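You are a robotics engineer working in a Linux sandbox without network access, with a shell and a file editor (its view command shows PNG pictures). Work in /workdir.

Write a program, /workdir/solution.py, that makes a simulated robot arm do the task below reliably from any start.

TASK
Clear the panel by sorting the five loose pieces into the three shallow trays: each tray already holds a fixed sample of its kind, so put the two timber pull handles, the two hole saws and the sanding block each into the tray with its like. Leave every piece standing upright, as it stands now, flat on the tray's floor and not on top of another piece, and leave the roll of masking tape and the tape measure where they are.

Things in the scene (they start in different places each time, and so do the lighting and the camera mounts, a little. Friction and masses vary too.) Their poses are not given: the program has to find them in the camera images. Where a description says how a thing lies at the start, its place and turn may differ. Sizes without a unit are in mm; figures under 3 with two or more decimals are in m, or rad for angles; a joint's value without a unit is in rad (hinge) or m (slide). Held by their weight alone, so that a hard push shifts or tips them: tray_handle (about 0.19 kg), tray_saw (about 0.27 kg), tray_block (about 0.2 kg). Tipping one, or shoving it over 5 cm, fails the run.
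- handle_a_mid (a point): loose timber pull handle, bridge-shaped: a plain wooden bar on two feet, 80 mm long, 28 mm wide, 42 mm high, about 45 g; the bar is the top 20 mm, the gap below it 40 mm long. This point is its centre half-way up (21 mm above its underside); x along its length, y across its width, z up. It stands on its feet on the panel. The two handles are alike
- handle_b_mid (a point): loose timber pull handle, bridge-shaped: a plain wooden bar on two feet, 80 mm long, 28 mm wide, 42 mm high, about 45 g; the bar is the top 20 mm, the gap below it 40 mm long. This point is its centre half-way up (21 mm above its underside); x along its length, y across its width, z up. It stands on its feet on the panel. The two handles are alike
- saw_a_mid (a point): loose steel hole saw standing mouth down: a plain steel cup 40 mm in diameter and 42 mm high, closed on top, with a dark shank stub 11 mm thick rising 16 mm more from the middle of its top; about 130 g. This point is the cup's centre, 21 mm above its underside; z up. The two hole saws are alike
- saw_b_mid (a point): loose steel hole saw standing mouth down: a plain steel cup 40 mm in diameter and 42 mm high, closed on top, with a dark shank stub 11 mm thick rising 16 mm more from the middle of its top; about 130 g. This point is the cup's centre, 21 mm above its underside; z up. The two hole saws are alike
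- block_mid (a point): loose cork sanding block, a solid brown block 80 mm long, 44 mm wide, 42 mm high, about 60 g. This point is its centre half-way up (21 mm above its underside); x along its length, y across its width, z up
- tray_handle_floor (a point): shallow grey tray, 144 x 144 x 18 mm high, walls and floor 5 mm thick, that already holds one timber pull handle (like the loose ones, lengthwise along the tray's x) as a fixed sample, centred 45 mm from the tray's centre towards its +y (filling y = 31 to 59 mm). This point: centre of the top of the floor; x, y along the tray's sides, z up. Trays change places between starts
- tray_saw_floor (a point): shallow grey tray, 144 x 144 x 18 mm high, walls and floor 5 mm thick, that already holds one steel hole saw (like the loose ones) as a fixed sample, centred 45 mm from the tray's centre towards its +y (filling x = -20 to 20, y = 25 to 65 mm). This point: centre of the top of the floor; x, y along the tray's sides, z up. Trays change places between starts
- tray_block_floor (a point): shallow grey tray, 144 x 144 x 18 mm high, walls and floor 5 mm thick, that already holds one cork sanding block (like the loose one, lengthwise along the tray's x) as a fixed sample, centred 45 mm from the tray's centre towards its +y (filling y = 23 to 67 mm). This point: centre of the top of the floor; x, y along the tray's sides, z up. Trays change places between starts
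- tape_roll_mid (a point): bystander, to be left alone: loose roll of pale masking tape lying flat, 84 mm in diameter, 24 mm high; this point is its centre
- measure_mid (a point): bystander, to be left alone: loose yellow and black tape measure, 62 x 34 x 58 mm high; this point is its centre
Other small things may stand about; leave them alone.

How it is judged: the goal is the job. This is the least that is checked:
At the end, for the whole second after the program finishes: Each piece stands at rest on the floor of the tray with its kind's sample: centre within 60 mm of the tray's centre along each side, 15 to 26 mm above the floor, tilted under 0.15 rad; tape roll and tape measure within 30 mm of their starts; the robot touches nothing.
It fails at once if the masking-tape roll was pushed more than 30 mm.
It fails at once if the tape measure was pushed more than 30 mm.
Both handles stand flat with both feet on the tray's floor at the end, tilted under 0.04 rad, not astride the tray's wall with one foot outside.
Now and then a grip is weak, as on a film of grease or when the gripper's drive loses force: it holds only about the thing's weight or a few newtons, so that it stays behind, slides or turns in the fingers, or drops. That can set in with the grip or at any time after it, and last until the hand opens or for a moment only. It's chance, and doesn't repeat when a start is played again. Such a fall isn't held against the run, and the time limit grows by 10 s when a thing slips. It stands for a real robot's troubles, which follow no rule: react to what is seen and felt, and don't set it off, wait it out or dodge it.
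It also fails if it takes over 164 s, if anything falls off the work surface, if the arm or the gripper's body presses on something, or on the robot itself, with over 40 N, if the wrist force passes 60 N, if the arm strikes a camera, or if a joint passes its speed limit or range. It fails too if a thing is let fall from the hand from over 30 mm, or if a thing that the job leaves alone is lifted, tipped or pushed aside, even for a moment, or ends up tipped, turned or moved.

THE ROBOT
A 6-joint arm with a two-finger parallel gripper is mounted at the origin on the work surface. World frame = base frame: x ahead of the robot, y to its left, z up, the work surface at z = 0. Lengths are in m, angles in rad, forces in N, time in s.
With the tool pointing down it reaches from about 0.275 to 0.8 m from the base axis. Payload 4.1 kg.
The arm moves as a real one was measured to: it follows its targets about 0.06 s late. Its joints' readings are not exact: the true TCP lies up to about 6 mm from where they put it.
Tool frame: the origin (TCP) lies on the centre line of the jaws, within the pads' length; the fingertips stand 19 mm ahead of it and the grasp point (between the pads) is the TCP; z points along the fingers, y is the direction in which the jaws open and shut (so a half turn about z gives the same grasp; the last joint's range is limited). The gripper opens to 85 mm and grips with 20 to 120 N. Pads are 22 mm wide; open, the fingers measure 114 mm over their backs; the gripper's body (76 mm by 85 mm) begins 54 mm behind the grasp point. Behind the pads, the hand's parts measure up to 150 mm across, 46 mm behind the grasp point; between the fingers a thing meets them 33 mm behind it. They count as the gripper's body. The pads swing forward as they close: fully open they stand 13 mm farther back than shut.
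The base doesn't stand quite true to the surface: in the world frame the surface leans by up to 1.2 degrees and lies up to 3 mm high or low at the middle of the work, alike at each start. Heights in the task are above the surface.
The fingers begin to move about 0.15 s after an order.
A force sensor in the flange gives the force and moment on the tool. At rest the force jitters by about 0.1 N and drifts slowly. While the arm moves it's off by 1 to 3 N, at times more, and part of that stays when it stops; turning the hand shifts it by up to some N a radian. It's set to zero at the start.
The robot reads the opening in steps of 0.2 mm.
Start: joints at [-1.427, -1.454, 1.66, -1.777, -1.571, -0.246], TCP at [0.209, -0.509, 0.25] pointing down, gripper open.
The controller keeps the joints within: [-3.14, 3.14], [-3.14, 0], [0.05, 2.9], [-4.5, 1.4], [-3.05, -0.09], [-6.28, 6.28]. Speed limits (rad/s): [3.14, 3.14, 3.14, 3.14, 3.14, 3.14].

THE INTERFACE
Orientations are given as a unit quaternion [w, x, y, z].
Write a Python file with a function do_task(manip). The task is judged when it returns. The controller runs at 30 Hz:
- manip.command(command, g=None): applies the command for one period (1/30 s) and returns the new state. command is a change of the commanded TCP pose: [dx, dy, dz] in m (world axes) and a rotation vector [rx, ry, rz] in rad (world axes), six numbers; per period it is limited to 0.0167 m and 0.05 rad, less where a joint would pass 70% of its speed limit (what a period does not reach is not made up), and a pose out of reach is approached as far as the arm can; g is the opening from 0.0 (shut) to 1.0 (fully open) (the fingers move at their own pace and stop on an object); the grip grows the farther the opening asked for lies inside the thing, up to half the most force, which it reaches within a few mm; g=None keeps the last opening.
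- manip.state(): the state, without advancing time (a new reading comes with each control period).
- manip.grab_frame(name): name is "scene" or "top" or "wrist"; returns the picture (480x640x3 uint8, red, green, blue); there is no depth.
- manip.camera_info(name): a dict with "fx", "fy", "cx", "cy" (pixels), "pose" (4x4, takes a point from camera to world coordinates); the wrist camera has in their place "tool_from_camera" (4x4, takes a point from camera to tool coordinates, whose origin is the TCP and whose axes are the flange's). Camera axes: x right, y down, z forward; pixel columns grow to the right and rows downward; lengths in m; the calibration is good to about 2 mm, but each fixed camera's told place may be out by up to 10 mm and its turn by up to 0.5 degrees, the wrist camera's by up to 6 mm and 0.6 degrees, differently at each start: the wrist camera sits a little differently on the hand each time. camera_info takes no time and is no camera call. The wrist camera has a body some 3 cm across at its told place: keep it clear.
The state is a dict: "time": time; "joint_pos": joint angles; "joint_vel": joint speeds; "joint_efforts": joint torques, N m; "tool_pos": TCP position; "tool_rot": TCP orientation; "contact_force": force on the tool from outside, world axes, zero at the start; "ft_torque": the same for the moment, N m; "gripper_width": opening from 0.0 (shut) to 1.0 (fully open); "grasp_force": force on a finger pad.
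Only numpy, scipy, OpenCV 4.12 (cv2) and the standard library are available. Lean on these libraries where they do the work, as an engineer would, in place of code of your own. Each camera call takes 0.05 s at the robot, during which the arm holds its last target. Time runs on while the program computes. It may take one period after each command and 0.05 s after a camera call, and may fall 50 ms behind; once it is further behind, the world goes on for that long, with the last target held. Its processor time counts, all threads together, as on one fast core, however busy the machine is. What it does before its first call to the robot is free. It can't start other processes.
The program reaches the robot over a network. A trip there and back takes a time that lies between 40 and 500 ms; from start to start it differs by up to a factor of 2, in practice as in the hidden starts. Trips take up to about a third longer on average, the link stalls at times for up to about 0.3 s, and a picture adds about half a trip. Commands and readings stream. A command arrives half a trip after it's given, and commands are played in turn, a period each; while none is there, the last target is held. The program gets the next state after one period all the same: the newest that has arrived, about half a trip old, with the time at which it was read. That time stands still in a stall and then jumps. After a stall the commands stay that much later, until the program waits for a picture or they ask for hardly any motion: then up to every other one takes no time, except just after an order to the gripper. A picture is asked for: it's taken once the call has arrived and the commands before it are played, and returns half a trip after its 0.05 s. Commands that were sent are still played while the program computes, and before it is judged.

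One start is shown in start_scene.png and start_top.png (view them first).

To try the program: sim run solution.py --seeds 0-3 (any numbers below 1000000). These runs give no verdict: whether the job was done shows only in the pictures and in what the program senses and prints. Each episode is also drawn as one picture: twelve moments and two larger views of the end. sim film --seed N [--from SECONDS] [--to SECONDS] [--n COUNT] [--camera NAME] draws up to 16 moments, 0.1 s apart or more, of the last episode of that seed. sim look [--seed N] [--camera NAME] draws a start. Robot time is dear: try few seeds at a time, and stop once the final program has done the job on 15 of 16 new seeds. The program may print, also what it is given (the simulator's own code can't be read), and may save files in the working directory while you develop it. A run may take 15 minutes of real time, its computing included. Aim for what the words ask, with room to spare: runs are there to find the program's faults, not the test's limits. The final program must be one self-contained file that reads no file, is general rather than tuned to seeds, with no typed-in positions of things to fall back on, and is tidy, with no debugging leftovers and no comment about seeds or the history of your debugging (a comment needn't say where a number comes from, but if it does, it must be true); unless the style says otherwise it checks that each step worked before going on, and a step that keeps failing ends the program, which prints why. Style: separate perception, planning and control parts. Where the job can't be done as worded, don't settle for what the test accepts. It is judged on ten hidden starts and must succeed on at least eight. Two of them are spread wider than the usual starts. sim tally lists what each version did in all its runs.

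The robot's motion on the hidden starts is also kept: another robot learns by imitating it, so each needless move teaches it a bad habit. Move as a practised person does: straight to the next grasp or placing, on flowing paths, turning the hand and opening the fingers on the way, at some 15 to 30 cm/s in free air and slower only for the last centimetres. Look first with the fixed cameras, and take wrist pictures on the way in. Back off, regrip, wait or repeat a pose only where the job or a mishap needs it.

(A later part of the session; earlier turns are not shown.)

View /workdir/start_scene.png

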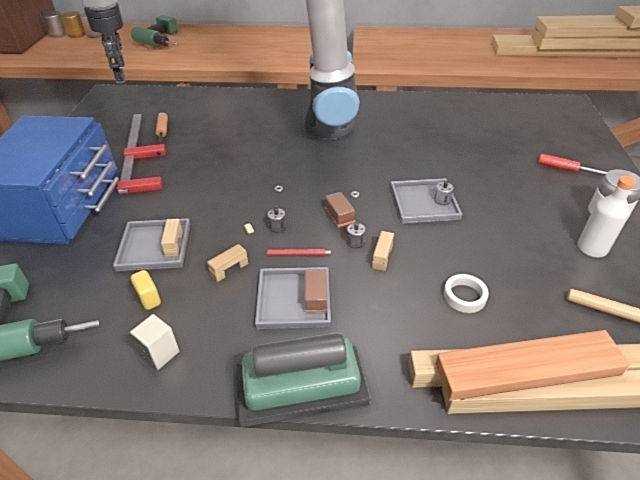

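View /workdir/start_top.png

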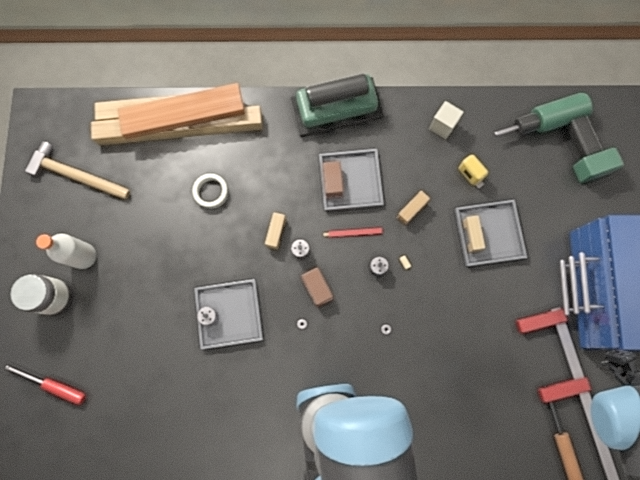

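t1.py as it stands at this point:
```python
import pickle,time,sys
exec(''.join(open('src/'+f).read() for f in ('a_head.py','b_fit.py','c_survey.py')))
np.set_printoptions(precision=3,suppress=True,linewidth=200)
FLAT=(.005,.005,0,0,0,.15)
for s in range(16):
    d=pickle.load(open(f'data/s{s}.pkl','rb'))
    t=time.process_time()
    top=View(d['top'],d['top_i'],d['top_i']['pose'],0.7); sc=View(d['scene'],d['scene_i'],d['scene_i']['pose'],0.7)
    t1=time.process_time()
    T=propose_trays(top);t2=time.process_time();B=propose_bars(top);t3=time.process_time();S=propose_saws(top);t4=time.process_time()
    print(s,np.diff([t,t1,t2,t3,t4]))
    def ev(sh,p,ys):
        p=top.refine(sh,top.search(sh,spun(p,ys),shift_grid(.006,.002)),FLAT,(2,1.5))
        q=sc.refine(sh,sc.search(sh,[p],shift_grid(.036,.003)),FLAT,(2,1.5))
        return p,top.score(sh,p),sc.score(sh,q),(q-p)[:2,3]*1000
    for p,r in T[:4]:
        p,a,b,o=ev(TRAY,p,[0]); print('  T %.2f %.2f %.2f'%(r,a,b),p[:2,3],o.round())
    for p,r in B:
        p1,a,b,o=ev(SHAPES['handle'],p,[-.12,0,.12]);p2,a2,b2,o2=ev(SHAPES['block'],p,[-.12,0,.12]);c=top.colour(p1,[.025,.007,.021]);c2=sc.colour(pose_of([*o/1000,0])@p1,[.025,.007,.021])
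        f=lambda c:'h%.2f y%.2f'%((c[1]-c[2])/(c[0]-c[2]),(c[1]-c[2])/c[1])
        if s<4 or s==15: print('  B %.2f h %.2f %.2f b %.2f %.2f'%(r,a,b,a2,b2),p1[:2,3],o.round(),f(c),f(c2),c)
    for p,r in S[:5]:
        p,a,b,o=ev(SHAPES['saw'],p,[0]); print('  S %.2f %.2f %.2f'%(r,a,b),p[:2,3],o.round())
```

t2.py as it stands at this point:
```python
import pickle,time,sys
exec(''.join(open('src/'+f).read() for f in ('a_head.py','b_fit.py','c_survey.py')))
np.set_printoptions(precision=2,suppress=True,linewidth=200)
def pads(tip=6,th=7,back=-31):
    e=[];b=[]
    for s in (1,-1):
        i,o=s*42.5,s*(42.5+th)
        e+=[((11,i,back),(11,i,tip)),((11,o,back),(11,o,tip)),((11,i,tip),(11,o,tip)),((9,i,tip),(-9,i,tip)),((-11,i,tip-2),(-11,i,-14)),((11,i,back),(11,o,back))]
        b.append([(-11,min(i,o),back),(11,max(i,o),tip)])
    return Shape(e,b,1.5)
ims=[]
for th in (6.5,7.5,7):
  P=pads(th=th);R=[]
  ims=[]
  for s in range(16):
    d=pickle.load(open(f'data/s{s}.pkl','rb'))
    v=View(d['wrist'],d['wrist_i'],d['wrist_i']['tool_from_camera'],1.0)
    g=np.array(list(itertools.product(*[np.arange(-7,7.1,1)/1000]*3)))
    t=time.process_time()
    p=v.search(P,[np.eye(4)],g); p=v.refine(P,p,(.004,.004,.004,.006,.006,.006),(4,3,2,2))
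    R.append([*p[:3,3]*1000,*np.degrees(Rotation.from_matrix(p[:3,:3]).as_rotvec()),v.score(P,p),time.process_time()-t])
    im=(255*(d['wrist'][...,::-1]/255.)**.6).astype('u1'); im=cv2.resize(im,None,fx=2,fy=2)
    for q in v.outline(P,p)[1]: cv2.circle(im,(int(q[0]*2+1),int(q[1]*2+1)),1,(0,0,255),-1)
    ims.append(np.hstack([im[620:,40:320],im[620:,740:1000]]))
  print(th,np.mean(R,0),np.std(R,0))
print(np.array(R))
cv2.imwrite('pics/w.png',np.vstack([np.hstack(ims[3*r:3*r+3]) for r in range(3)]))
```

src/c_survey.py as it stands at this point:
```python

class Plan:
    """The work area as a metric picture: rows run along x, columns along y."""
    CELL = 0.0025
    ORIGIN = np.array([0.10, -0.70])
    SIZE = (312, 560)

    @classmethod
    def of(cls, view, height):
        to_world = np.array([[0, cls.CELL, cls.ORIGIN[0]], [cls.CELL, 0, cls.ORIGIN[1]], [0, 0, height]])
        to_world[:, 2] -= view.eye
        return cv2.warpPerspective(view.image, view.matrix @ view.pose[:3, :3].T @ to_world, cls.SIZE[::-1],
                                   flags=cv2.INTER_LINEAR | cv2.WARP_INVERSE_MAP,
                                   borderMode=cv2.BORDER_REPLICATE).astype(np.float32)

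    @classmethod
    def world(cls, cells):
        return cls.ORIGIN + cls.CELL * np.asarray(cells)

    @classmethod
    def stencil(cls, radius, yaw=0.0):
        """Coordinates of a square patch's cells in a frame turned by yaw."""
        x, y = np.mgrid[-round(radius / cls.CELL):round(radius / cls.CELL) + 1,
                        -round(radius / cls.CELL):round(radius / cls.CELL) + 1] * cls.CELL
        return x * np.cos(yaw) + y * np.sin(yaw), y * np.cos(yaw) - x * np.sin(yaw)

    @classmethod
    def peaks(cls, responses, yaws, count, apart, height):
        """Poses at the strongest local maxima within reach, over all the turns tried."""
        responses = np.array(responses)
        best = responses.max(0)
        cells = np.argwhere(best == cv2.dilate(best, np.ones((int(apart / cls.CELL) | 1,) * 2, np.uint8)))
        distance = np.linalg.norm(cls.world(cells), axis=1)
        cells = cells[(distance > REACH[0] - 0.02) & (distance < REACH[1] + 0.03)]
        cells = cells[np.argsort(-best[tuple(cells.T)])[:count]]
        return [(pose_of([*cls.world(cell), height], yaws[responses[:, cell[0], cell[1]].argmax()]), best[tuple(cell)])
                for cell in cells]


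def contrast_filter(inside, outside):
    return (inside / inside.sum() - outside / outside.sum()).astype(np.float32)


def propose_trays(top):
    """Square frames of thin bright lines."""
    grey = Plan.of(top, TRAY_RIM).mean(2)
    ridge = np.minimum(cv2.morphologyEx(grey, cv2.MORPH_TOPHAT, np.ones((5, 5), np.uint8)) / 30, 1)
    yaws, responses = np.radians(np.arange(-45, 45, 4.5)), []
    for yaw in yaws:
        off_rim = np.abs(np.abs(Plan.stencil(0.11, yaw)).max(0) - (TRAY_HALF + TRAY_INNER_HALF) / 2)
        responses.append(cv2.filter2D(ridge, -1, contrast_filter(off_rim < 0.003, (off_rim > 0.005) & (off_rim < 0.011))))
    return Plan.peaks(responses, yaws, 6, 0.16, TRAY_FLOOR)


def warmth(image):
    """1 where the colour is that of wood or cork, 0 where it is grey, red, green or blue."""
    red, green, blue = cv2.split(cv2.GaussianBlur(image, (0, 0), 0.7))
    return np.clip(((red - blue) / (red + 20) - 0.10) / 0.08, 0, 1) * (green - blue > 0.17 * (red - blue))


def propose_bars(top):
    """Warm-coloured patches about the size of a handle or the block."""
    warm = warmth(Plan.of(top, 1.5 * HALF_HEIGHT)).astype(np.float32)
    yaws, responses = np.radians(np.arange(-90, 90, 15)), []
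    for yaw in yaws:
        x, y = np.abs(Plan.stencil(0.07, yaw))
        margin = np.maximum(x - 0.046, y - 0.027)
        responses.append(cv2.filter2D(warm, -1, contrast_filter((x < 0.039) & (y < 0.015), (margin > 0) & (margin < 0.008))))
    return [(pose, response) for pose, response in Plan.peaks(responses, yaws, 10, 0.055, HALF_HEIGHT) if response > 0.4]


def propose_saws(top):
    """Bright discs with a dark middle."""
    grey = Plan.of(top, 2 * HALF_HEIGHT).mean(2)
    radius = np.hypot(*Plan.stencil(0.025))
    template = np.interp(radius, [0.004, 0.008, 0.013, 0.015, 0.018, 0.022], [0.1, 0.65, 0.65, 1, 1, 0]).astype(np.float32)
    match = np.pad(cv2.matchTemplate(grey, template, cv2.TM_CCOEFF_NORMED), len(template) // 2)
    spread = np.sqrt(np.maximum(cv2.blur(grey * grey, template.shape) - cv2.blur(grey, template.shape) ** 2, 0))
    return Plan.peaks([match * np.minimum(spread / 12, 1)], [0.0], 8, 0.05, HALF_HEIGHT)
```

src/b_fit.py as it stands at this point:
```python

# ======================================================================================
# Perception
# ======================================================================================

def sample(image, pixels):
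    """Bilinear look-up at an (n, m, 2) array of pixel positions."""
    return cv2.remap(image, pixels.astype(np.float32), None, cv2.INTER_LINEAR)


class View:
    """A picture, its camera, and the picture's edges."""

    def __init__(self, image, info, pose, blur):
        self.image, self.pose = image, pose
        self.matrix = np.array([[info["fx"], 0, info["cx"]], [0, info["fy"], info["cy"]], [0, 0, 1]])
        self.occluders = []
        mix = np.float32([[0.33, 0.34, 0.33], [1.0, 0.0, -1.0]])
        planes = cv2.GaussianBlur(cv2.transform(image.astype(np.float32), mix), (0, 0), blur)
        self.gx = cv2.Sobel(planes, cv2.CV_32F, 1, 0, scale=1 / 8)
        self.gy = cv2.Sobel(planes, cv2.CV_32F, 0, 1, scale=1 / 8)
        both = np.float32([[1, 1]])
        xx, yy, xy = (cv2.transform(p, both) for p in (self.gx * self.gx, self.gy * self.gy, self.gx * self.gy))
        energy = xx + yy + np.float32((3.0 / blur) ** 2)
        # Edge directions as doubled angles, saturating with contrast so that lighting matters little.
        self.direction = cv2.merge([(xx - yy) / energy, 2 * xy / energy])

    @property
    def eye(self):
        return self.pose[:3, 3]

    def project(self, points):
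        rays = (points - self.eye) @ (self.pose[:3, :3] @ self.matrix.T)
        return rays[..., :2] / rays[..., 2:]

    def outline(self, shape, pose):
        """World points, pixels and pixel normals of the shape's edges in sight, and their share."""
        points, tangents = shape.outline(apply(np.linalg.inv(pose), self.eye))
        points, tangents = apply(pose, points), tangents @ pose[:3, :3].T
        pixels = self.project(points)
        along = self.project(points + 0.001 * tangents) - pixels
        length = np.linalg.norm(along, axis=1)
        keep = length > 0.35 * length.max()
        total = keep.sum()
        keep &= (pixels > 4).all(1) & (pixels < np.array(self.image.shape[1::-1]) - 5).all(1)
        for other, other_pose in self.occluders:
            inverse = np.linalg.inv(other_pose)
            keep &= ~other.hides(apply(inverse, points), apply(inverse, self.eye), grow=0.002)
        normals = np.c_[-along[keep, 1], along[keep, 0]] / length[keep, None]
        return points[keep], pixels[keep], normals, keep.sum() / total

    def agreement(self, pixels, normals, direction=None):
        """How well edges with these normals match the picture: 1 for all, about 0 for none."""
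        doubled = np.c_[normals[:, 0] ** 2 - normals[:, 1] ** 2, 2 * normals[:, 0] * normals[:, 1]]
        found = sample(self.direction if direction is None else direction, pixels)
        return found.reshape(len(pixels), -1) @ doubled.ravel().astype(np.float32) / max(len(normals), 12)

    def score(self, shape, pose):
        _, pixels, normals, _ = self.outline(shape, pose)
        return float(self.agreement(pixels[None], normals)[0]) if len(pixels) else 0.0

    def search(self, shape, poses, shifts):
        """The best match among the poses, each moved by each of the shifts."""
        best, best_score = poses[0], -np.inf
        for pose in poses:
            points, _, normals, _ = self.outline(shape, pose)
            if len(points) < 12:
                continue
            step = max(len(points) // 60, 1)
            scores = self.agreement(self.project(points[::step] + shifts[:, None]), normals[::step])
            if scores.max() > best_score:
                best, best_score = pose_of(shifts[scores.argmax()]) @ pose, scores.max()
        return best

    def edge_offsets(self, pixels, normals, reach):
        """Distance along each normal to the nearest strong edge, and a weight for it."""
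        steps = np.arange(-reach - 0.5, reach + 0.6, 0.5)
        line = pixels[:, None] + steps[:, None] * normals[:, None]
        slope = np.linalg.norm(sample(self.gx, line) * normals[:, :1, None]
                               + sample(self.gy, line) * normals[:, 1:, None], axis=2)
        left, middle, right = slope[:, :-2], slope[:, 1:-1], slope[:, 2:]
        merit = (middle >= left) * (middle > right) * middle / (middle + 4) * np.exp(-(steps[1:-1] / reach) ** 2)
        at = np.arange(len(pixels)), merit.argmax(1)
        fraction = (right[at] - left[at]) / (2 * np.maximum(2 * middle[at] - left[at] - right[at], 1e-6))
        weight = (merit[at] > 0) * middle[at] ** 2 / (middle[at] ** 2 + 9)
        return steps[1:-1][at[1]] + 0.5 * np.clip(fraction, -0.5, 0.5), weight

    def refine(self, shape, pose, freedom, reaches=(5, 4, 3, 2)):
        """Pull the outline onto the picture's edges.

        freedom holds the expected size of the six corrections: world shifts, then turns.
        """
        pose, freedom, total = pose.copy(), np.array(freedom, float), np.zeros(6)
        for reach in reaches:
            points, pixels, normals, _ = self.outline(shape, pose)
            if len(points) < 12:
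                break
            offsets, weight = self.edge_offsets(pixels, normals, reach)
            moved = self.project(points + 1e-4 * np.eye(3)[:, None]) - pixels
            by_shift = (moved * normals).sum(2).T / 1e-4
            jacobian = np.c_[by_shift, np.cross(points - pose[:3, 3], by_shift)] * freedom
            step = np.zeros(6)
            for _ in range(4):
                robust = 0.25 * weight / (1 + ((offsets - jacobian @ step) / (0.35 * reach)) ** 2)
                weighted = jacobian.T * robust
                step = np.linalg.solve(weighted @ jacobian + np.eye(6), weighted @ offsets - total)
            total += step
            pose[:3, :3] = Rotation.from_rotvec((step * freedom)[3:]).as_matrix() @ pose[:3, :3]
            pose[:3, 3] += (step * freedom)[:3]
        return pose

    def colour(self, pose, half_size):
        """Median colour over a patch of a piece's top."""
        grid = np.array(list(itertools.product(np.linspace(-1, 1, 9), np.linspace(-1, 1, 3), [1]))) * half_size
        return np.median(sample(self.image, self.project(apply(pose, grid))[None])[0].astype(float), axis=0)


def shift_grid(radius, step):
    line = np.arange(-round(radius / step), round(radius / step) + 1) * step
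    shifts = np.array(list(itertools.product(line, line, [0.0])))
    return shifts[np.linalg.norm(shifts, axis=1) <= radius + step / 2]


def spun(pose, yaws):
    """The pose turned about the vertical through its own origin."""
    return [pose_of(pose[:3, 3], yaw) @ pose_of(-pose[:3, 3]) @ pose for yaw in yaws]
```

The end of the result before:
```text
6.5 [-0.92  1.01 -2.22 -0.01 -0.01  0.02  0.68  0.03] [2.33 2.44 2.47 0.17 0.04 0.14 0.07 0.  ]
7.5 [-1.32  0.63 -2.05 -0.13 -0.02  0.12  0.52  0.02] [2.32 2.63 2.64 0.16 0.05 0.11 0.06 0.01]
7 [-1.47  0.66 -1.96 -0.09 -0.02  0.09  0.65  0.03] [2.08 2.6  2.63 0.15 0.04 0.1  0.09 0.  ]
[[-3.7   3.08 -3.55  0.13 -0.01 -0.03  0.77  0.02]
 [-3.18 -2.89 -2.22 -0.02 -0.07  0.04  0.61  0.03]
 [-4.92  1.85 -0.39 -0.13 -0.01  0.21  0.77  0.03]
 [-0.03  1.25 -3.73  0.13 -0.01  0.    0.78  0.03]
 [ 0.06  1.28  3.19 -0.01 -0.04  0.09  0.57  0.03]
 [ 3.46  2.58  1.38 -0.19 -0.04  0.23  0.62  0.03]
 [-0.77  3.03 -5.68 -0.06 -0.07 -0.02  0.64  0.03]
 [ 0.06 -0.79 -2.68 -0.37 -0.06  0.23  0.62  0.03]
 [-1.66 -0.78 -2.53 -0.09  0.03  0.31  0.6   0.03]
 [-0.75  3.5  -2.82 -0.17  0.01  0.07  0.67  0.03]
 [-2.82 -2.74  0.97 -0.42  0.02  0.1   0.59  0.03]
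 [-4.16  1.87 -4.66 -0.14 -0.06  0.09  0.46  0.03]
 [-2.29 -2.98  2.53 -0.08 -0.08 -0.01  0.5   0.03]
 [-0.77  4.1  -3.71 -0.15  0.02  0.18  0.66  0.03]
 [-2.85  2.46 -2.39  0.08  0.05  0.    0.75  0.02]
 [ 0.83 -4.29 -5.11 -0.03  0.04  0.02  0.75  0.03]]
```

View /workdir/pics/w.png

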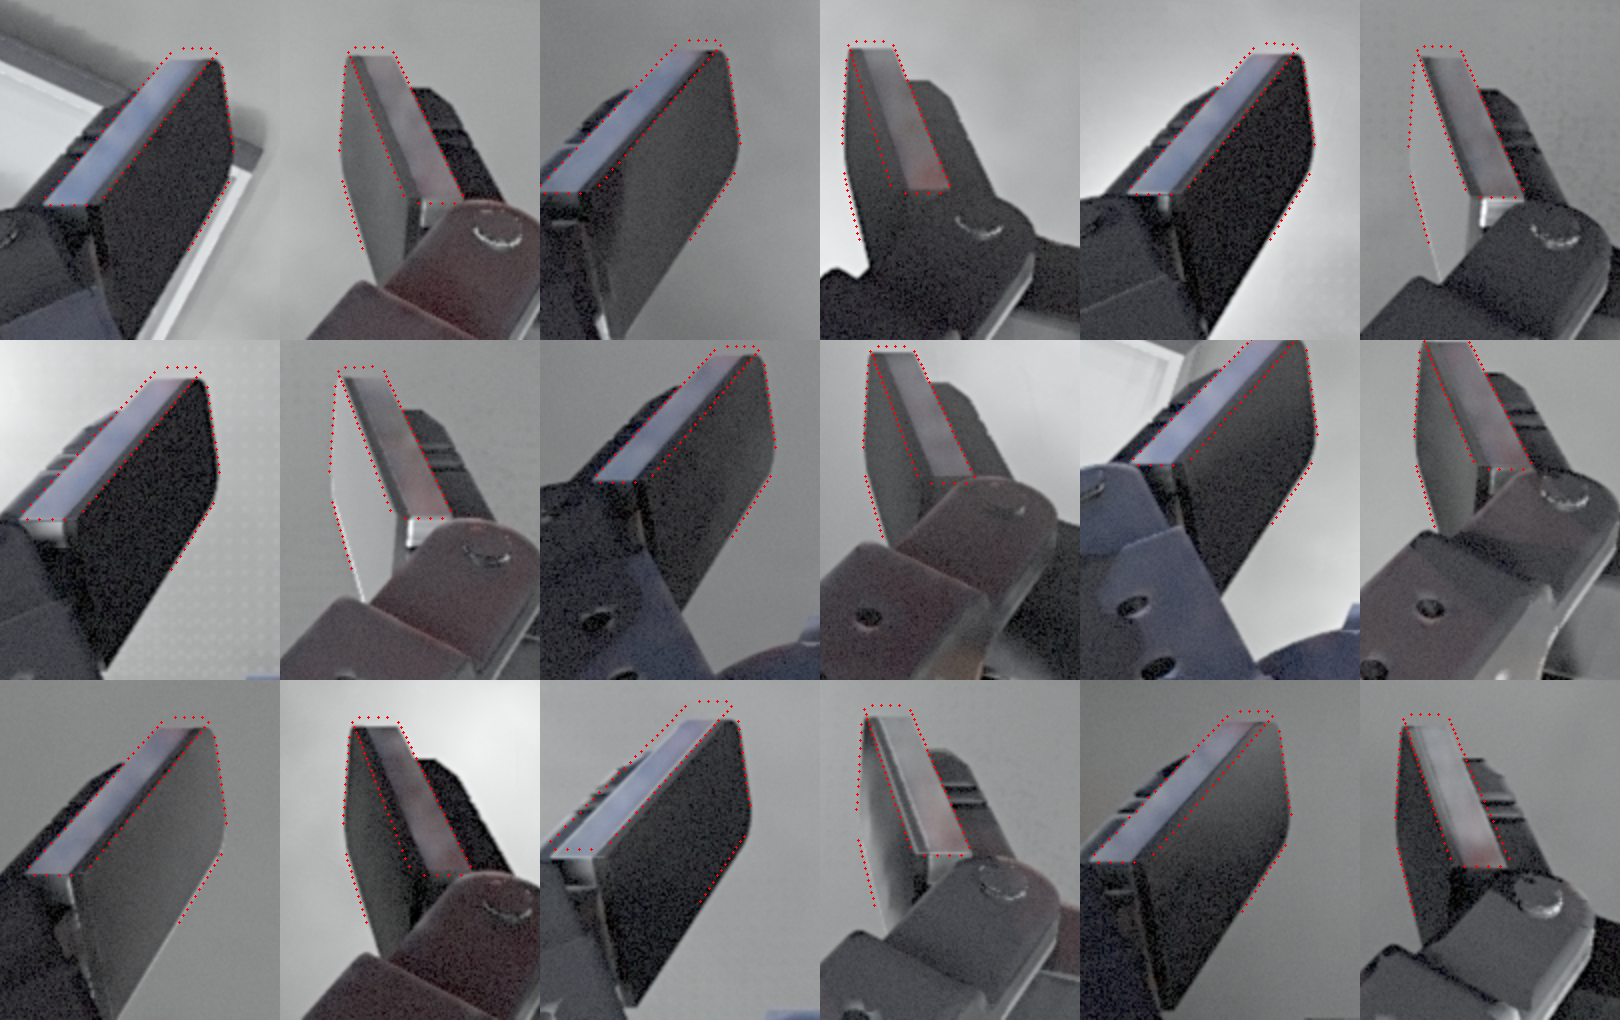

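```bash
cd /workdir; cat > t2.py <<'E'
import pickle,time,sys
exec(''.join(open('src/'+f).read() for f in ('a_head.py','b_fit.py','c_survey.py')))
np.set_printoptions(precision=2,suppress=True,linewidth=200)
def pads(tip=6,th=7,back=-31,gap=42.5,hw=11,ch=1):
    e=[];b=[]
    for s in (1,-1):
        i,o=s*gap,s*(gap+th)
        e+=[((hw,o,back),(hw,o,tip-ch)),((hw,i,tip-ch),(hw,o,tip-ch)),((9,i,tip),(-9,i,tip)),((-hw,i,tip-2),(-hw,i,-14)),((hw,i,back),(hw,o,back))]
        b.append([(-hw,min(i,o),back),(hw,max(i,o),tip-ch)])
    return Shape(e,b,1.2)
V=[]
for s in range(16):
    d=pickle.load(open(f'data/s{s}.pkl','rb'))
    V.append(View(d['wrist'],d['wrist_i'],d['wrist_i']['tool_from_camera'],1.0))
g=np.array(list(itertools.product(*[np.arange(-7,7.1,1)/1000]*3)))
def run(x,show=False):
  P=pads(*x);R=[];ims=[]
  for v in V:
    p=v.search(P,[np.eye(4)],g); p=v.refine(P,p,(.004,.004,.004,.006,.006,.006),(4,3,2,2))
    _,px,n,_=v.outline(P,p); o,w=v.edge_offsets(px,n,3)
    R.append([*p[:3,3]*1000,*np.degrees(Rotation.from_matrix(p[:3,:3]).as_rotvec()),v.score(P,p),np.mean(w*np.exp(-o**2/1.5))])
    if show:
      im=(255*(v.image[...,::-1]/255.)**.6).astype('u1'); im=cv2.resize(im,None,fx=2,fy=2)
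      for q in px: cv2.circle(im,(int(q[0]*2+1),int(q[1]*2+1)),1,(0,0,255),-1)
      ims.append(np.hstack([im[620:,40:320],im[620:,740:1000]]))
  if show: print(np.array(R),np.mean(R,0));cv2.imwrite('pics/w.png',np.vstack([np.hstack(ims[3*r:3*r+3]) for r in range(3)]))
  return np.mean(R,0)[-1]
x=np.array([6,6.5,-31,42.5,11,1.5]);b=run(x)
for st in (1,.5,.25,.25):
  for k in (1,2,3,5):
    for sg in (1,-1):
      y=x.copy();y[k]+=sg*st;r=run(y)
      if r>b: x,b=y,r;print(x,b)
run(x,True)
E
OMP_NUM_THREADS=1 python3 t2.py
```

View /workdir/pics/w.png

```text
[  6.    6.5 -31.   42.5  11.    2.5] 0.7760081739146628
[  6.    6.5 -31.   42.5  11.    3. ] 0.8002841702901492
[  6.     6.5  -31.    42.5   11.     3.25] 0.8154034968770001
[  6.    6.5 -31.   42.5  11.    3.5] 0.826370258102738
[[-3.24  3.15 -3.69  0.26 -0.01 -0.19  0.91  0.89]
 [-2.45 -2.76 -2.66  0.02 -0.03 -0.12  0.89  0.88]
 [-4.54  1.91 -0.82 -0.13 -0.05  0.26  0.86  0.83]
 [ 0.2   1.34 -4.01  0.19 -0.08  0.04  0.88  0.85]
 [ 0.72  1.31  3.05  0.09 -0.07 -0.17  0.89  0.86]
 [ 4.01  2.63  1.08 -0.13 -0.04  0.18  0.9   0.89]
 [-0.15  3.1  -6.05  0.07 -0.03 -0.05  0.87  0.81]
 [-0.31 -0.45 -2.95 -0.02 -0.06 -0.14  0.79  0.77]
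 [-1.35 -0.87 -2.79 -0.29  0.09  0.25  0.83  0.84]
 [-0.15  3.58 -2.98 -0.08  0.02 -0.01  0.87  0.84]
 [-3.68 -2.46  1.02  0.12  0.05 -0.06  0.88  0.84]
 [-4.89  2.83  0.3  -0.32 -0.04  0.14  0.86  0.81]
 [ 2.12  0.72 -5.02  0.14 -0.02  0.07  0.74  0.76]
 [-0.3   4.12 -3.98 -0.14  0.02  0.15  0.76  0.76]
 [-2.68  2.51 -2.63  0.11  0.05 -0.06  0.83  0.82]
 [ 1.12 -4.24 -4.96  0.12 -0.13  0.04  0.81  0.79]] [-0.97  1.03 -2.32 -0.   -0.02  0.02  0.85  0.83]
```

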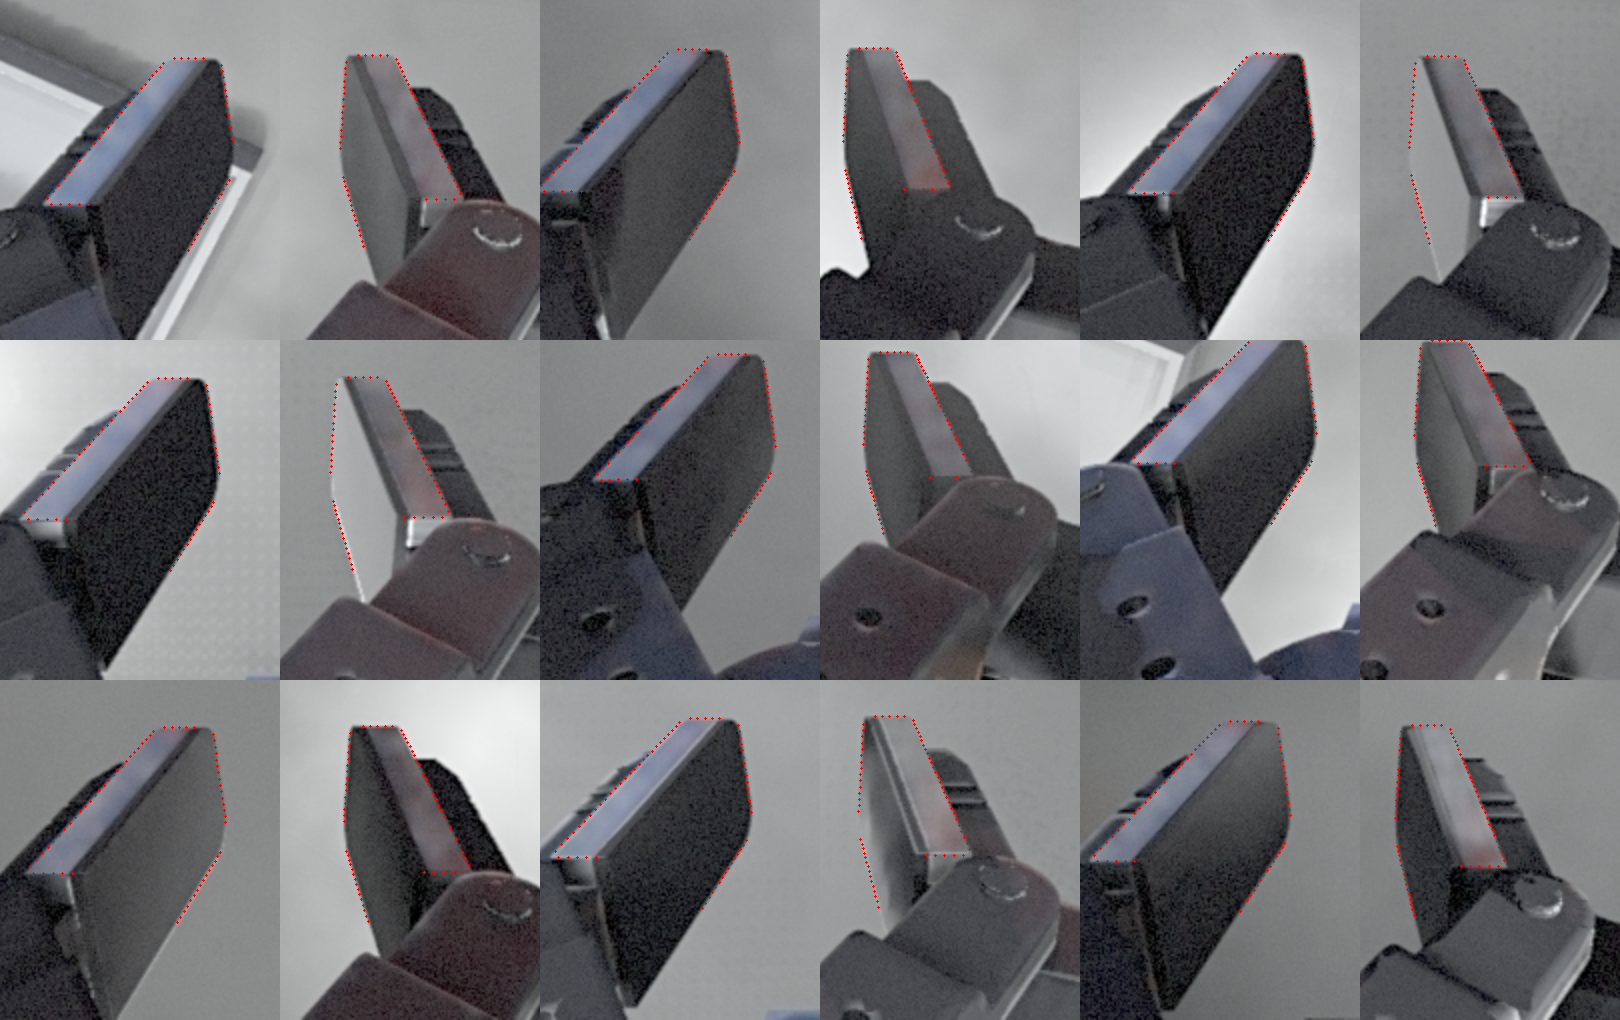

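```bash
cd /workdir; sed -i '/^x=np.array/,$d' t2.py; cat >> t2.py <<'E'
V=V[7:]
run([6,6.5,-31,42.5,11,3.5],True)
E
OMP_NUM_THREADS=1 python3 t2.py >/dev/null
```

View /workdir/pics/w.png

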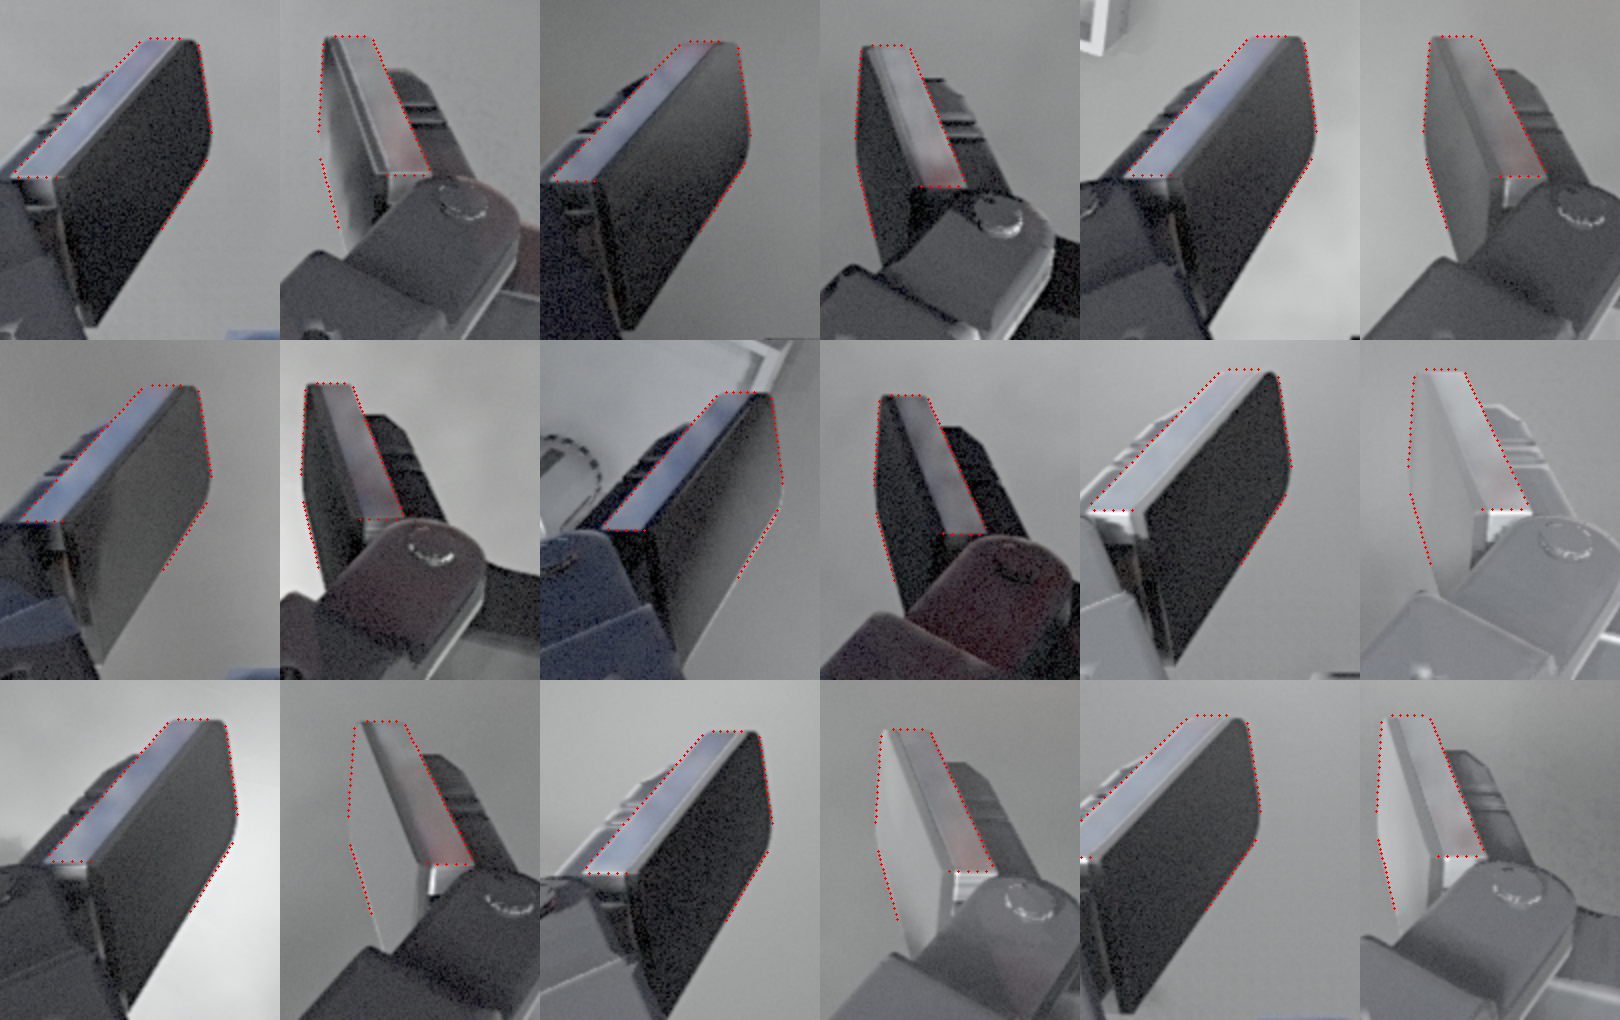

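```bash
cd /workdir; cat > src/c_survey.py <<'E'

class Grid:
    """The work area as a metric picture: rows run along x, columns along y."""
    ORIGIN = np.array([0.10, -0.70])
    EXTENT = np.array([0.78, 1.40])

    def __init__(self, cell):
        self.cell = cell
        self.size = tuple(int(n) for n in np.round(self.EXTENT / cell))

    def picture(self, view, height):
        """What the view shows on the level plane at that height."""
        rays = np.array([[0, self.cell, self.ORIGIN[0]], [self.cell, 0, self.ORIGIN[1]], [0, 0, height]])
        rays[:, 2] -= view.eye
        return cv2.warpPerspective(view.image, view.matrix @ view.pose[:3, :3].T @ rays, self.size[::-1],
                                   flags=cv2.INTER_LINEAR | cv2.WARP_INVERSE_MAP,
                                   borderMode=cv2.BORDER_REPLICATE).astype(np.float32)

    def cells(self, points):
        return (points[..., :2] - self.ORIGIN) / self.cell

    def stencil(self, radius, yaw=0.0):
        """Coordinates of a square patch's cells in a frame turned by yaw."""
        count = round(radius / self.cell)
        x, y = np.mgrid[-count:count + 1, -count:count + 1] * self.cell
        return x * np.cos(yaw) + y * np.sin(yaw), y * np.cos(yaw) - x * np.sin(yaw)

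    def peaks(self, responses, yaws, least, count, apart, height):
        """Poses at the strongest local maxima within reach, over all the turns tried."""
        responses = np.array(responses)
        best = responses.max(0)
        highest = cv2.dilate(best, np.ones((int(apart / self.cell) | 1,) * 2, np.uint8))
        poses = []
        for row, column in sorted(np.argwhere((best == highest) & (best > least)), key=lambda at: -best[tuple(at)]):
            place = self.ORIGIN + self.cell * np.array([row, column])
            if REACH[0] - 0.02 < np.linalg.norm(place) < REACH[1] + 0.03:
                poses.append(pose_of([*place, height], yaws[responses[:, row, column].argmax()]))
        return poses[:count]


FINE, COARSE = Grid(0.0025), Grid(0.004)
SLIDE = (0.005, 0.005, 0, 0, 0, 0.15)
SLIDE_AND_LIFT = (0.005, 0.005, 0.005, 0, 0, 0.15)


def contrast_filter(inside, outside):
    return (inside / inside.sum() - outside / outside.sum()).astype(np.float32)


def propose_trays(top):
    """Square frames of thin bright lines."""
    grey = COARSE.picture(top, TRAY_RIM).mean(2)
    ridge = np.minimum(cv2.morphologyEx(grey, cv2.MORPH_TOPHAT, np.ones((3, 3), np.uint8)) / 25, 1)
    yaws, responses = np.radians(np.arange(-45, 45, 6)), []
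    for yaw in yaws:
        off_rim = np.abs(np.abs(COARSE.stencil(0.10, yaw)).max(0) - (TRAY_HALF + TRAY_INNER_HALF) / 2)
        outside = (off_rim > 0.006) & (off_rim < 0.012)
        responses.append(cv2.filter2D(ridge, -1, contrast_filter(off_rim < 0.0035, outside)))
    return COARSE.peaks(responses, yaws, 0.1, 6, 0.16, TRAY_FLOOR)


def propose_bars(top):
    """Patches of the colour of wood or cork, about the size of a handle or the block."""
    red, green, blue = cv2.split(COARSE.picture(top, 1.5 * HALF_HEIGHT))
    warm = np.clip(((red - blue) / (red + 20) - 0.10) / 0.08, 0, 1) * (green - blue > 0.17 * (red - blue))
    yaws, responses = np.radians(np.arange(-90, 90, 15)), []
    for yaw in yaws:
        x, y = np.abs(COARSE.stencil(0.064, yaw))
        margin = np.maximum(x - 0.046, y - 0.027)
        outside = (margin > 0) & (margin < 0.008)
        responses.append(cv2.filter2D(warm, -1, contrast_filter((x < 0.039) & (y < 0.015), outside)))
    return COARSE.peaks(responses, yaws, 0.45, 10, 0.05, HALF_HEIGHT)


def propose_saws(top):
    """Bright discs with a dark middle."""
    grey = FINE.picture(top, 2 * HALF_HEIGHT).mean(2)
    radius = np.hypot(*FINE.stencil(0.025))
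    disc = np.interp(radius, [0.004, 0.008, 0.013, 0.015, 0.018, 0.022], [0.1, 0.65, 0.65, 1, 1, 0]).astype(np.float32)
    match = np.pad(cv2.matchTemplate(grey, disc, cv2.TM_CCOEFF_NORMED), len(disc) // 2)
    spread = np.sqrt(np.maximum(cv2.blur(grey * grey, disc.shape) - cv2.blur(grey, disc.shape) ** 2, 0))
    return FINE.peaks([match * np.minimum(spread / 12, 1)], [0.0], 0.5, 8, 0.05, HALF_HEIGHT)


@dataclass(eq=False)
class Thing:
    """A piece or a tray: its kind and where it is believed to be."""
    kind: str
    pose: np.ndarray
    score: float = 0.0


class FixedCameras:
    """One picture from each fixed camera.  Poses come from the top one; the other confirms them."""

    def __init__(self, top, scene):
        self.top, self.scene = top, scene
        self.disagreement, self.doubt = np.zeros(3), 0.04

    def fit(self, shape, poses):
        """The fitted pose in each picture and the mean of the two scores."""
        pose = self.top.refine(shape, self.top.search(shape, poses, shift_grid(0.006, 0.002)), SLIDE, (2, 1.5))
        other = self.scene.search(shape, [pose], self.disagreement + shift_grid(self.doubt, 0.0025))
        return pose, other, (self.top.score(shape, pose) + self.scene.score(shape, other)) / 2

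    def trays(self):
        fits = [self.fit(TRAY, spun(pose, [-0.04, 0, 0.04])) for pose in propose_trays(self.top)]
        fits = sorted((fit for fit in fits if fit[2] > 0.45), key=lambda fit: -fit[2])[:3]
        if fits:
            self.disagreement = np.mean([(other - pose)[:3, 3] for pose, other, _ in fits], axis=0)
            self.doubt = 0.018
        return [pose for pose, _, _ in fits]

    def pieces(self):
        """Everything that looks like an upright piece, the likeliest first."""
        found = []
        for guess in propose_bars(self.top):
            other = pose_of(self.disagreement) @ guess
            red, green, blue = np.array([self.top.colour(guess), self.scene.colour(other)]).T
            if ((green - blue) / green).max() > 0.32:
                continue  # as yellow as the tape measure
            kind = "block" if (green[0] - blue[0]) < 0.405 * (red[0] - blue[0]) else "handle"
            pose, _, score = self.fit(SHAPES[kind], spun(guess, [-0.2, -0.1, 0, 0.1, 0.2]))
            found.append(Thing(kind, pose, score))
        for guess in propose_saws(self.top):
            pose, _, score = self.fit(SHAPES["saw"], [guess])
            found.append(Thing("saw", pose, score))
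        distinct = []
        for thing in sorted(found, key=lambda thing: -thing.score):
            if thing.score > 0.45 and all(distance(thing.pose, kept.pose) > 0.025 for kept in distinct):
                distinct.append(thing)
        return distinct


def in_tray(pose, tray_pose, half=TRAY_HALF):
    return np.abs((np.linalg.inv(tray_pose) @ pose)[:2, 3]).max() < half


def survey(cameras):
    """The trays by kind, each turned so that its sample lies towards +y, and the loose pieces."""
    frames, pieces = cameras.trays(), cameras.pieces()
    trays = {}
    for frame in frames:
        options = [(distance(pose @ SAMPLE_IN_TRAY, piece.pose), piece.kind, pose)
                   for pose in spun(frame, np.arange(4) * np.pi / 2) for piece in pieces]
        miss, kind, pose = min(options, key=lambda option: option[0], default=(np.inf, None, None))
        if miss < 0.018:
            trays[kind] = Thing(kind, pose)
    if len(trays) < 3:
        raise TaskError(f"found trays with samples only for {sorted(trays)}")
    loose = []
    for kind, count in LOOSE_COUNT.items():
        found = [piece for piece in pieces
                 if piece.kind == kind and not any(in_tray(piece.pose, tray.pose) for tray in trays.values())]
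        if len(found) < count:
            raise TaskError(f"found {len(found)} loose {kind} of {count}")
        loose += found[:count]
    return trays, loose


class Clutter:
    """Distance to whatever else stands about, from the top picture; flat little things are left out."""

    def __init__(self, top, known):
        picture = cv2.GaussianBlur(FINE.picture(top, 0.035), (0, 0), 0.8)
        brightest, darkest = picture.max(2), picture.min(2)
        coloured = ((brightest - darkest) > 0.2 * (brightest + 20)).astype(np.uint8)
        pale = (cv2.morphologyEx(darkest, cv2.MORPH_TOPHAT, np.ones((25, 25), np.uint8)) > 55).astype(np.uint8)
        pale[cv2.dilate(coloured, np.ones((5, 5), np.uint8)) > 0] = 0
        mask = cv2.morphologyEx(coloured, cv2.MORPH_OPEN, np.ones((7, 7), np.uint8)) | pale
        for shape, pose in known:
            corners = apply(pose, np.array([corner for box in shape.boxes for corner in itertools.product(*box.T)]))
            corners = top.eye + (corners - top.eye) * (0.035 - top.eye[2]) / (corners[:, 2:] - top.eye[2])
            hull = cv2.convexHull(np.round(FINE.cells(corners)[:, ::-1]).astype(np.int32))
            cv2.fillConvexPoly(mask, hull, 0)
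            cv2.polylines(mask, [hull], True, 0, 5)
        _, labels, stats, _ = cv2.connectedComponentsWithStats(cv2.morphologyEx(mask, cv2.MORPH_CLOSE, np.ones((7, 7), np.uint8)))
        area = np.where(labels > 0, stats[labels, cv2.CC_STAT_AREA], 0) * FINE.cell ** 2
        self.to_any = cv2.distanceTransform((area < 0.0009).astype(np.uint8), cv2.DIST_L2, 5) * FINE.cell
        self.to_bulky = cv2.distanceTransform((area < 0.008).astype(np.uint8), cv2.DIST_L2, 5) * FINE.cell

    def room(self, points, bulky=False):
        cells = np.moveaxis(FINE.cells(points), -1, 0)
        return ndimage.map_coordinates(self.to_bulky if bulky else self.to_any, cells, order=1, mode="nearest")

E
python3 - <<'E'
import re
p='/workdir/src/b_fit.py';s=open(p).read()
s=s.replace('''def colour(self, pose, half_size):
        """Median colour over a patch of a piece's top."""
        grid = np.array(list(itertools.product(np.linspace(-1, 1, 9), np.linspace(-1, 1, 3), [1]))) * half_size
''','''def colour(self, pose):
        """Median colour over the middle of a piece's top."""
        grid = np.array(list(itertools.product(np.linspace(-0.024, 0.024, 9), [-0.005, 0, 0.005], [HALF_HEIGHT])))
''')
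open(p,'w').write(s)
p='/workdir/src/a_head.py';s=open(p).read()
s=s.replace('''def loop(''','''def distance(pose, other):
    """Distance between two poses as seen from above."""
    return np.linalg.norm((pose - other)[:2, 3])


def loop(''')
open(p,'w').write(s)
E
cat > t1.py <<'E'
import pickle,time,sys,glob
exec(''.join(open('src/'+f).read() for f in ('a_head.py','b_fit.py','c_survey.py')))
np.set_printoptions(precision=3,suppress=True,linewidth=200)
ims=[]
for s in range(16):
    d=pickle.load(open(f'data/s{s}.pkl','rb'))
    t=time.process_time()
    C=FixedCameras(View(d['top'],d['top_i'],d['top_i']['pose'],0.7),View(d['scene'],d['scene_i'],d['scene_i']['pose'],0.7))
    tr,lo=survey(C); t1=time.process_time()
    cl=Clutter(C.top,[(SHAPES[p.kind],p.pose) for p in lo]+[(TRAY,t.pose) for t in tr.values()]+[(SHAPES[t.kind],t.pose@SAMPLE_IN_TRAY) for t in tr.values()])
    print(s,'%.2f %.2f'%(t1-t,time.process_time()-t1),[(p.kind[0],round(p.score,2)) for p in C.pieces()],[round(np.degrees(yaw_of(t.pose))) for t in tr.values()])
    im=FINE.picture(C.top,.035)[...,::-1].astype('u1').copy()
    im[cl.to_any==0]=(0,255,255); im[cl.to_bulky==0]=(0,0,255)
    for p in lo: cv2.putText(im,p.kind[0],tuple(FINE.cells(p.pose[:3,3])[::-1].astype(int).tolist()),0,.6,(0,255,0),2)
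    for p in tr.values(): cv2.putText(im,p.kind[0].upper(),tuple(FINE.cells(p.pose[:3,3])[::-1].astype(int).tolist()),0,.6,(255,0,0),2)
    ims.append(im[:,20:-20])
cv2.imwrite('pics/w.png',np.vstack([np.hstack(ims[3*r+1:3*r+4]) for r in range(5)]))
E
OMP_NUM_THREADS=1 python3 t1.py
```

View /workdir/pics/w.png

```text
0 0.33 0.03 [('h', 0.82), ('b', 0.81), ('h', 0.81), ('h', 0.81), ('s', 0.72), ('b', 0.7), ('s', 0.66), ('s', 0.59), ('s', 0.49), ('s', 0.46)] [4, -9, -9]
1 0.30 0.02 [('h', 0.86), ('h', 0.84), ('s', 0.82), ('b', 0.81), ('h', 0.76), ('s', 0.76), ('b', 0.73), ('s', 0.63), ('s', 0.48)] [8, -1, 1]
2 0.24 0.02 [('h', 0.86), ('h', 0.83), ('h', 0.79), ('b', 0.79), ('s', 0.72), ('s', 0.71), ('b', 0.59), ('s', 0.55), ('s', 0.48), ('s', 0.46)] [-8, -7, -6]
3 0.24 0.02 [('h', 0.9), ('h', 0.87), ('h', 0.81), ('b', 0.81), ('s', 0.75), ('s', 0.71), ('b', 0.69), ('s', 0.57), ('s', 0.48), ('s', 0.47)] [1, -6, 0]
Traceback (most recent call last):
  File "/workdir/t1.py", line 9, in <module>
    tr,lo=survey(C); t1=time.process_time()
          ~~~~~~^^^
  File "<string>", line 428, in survey
TaskError: found 0 loose block of 1
```

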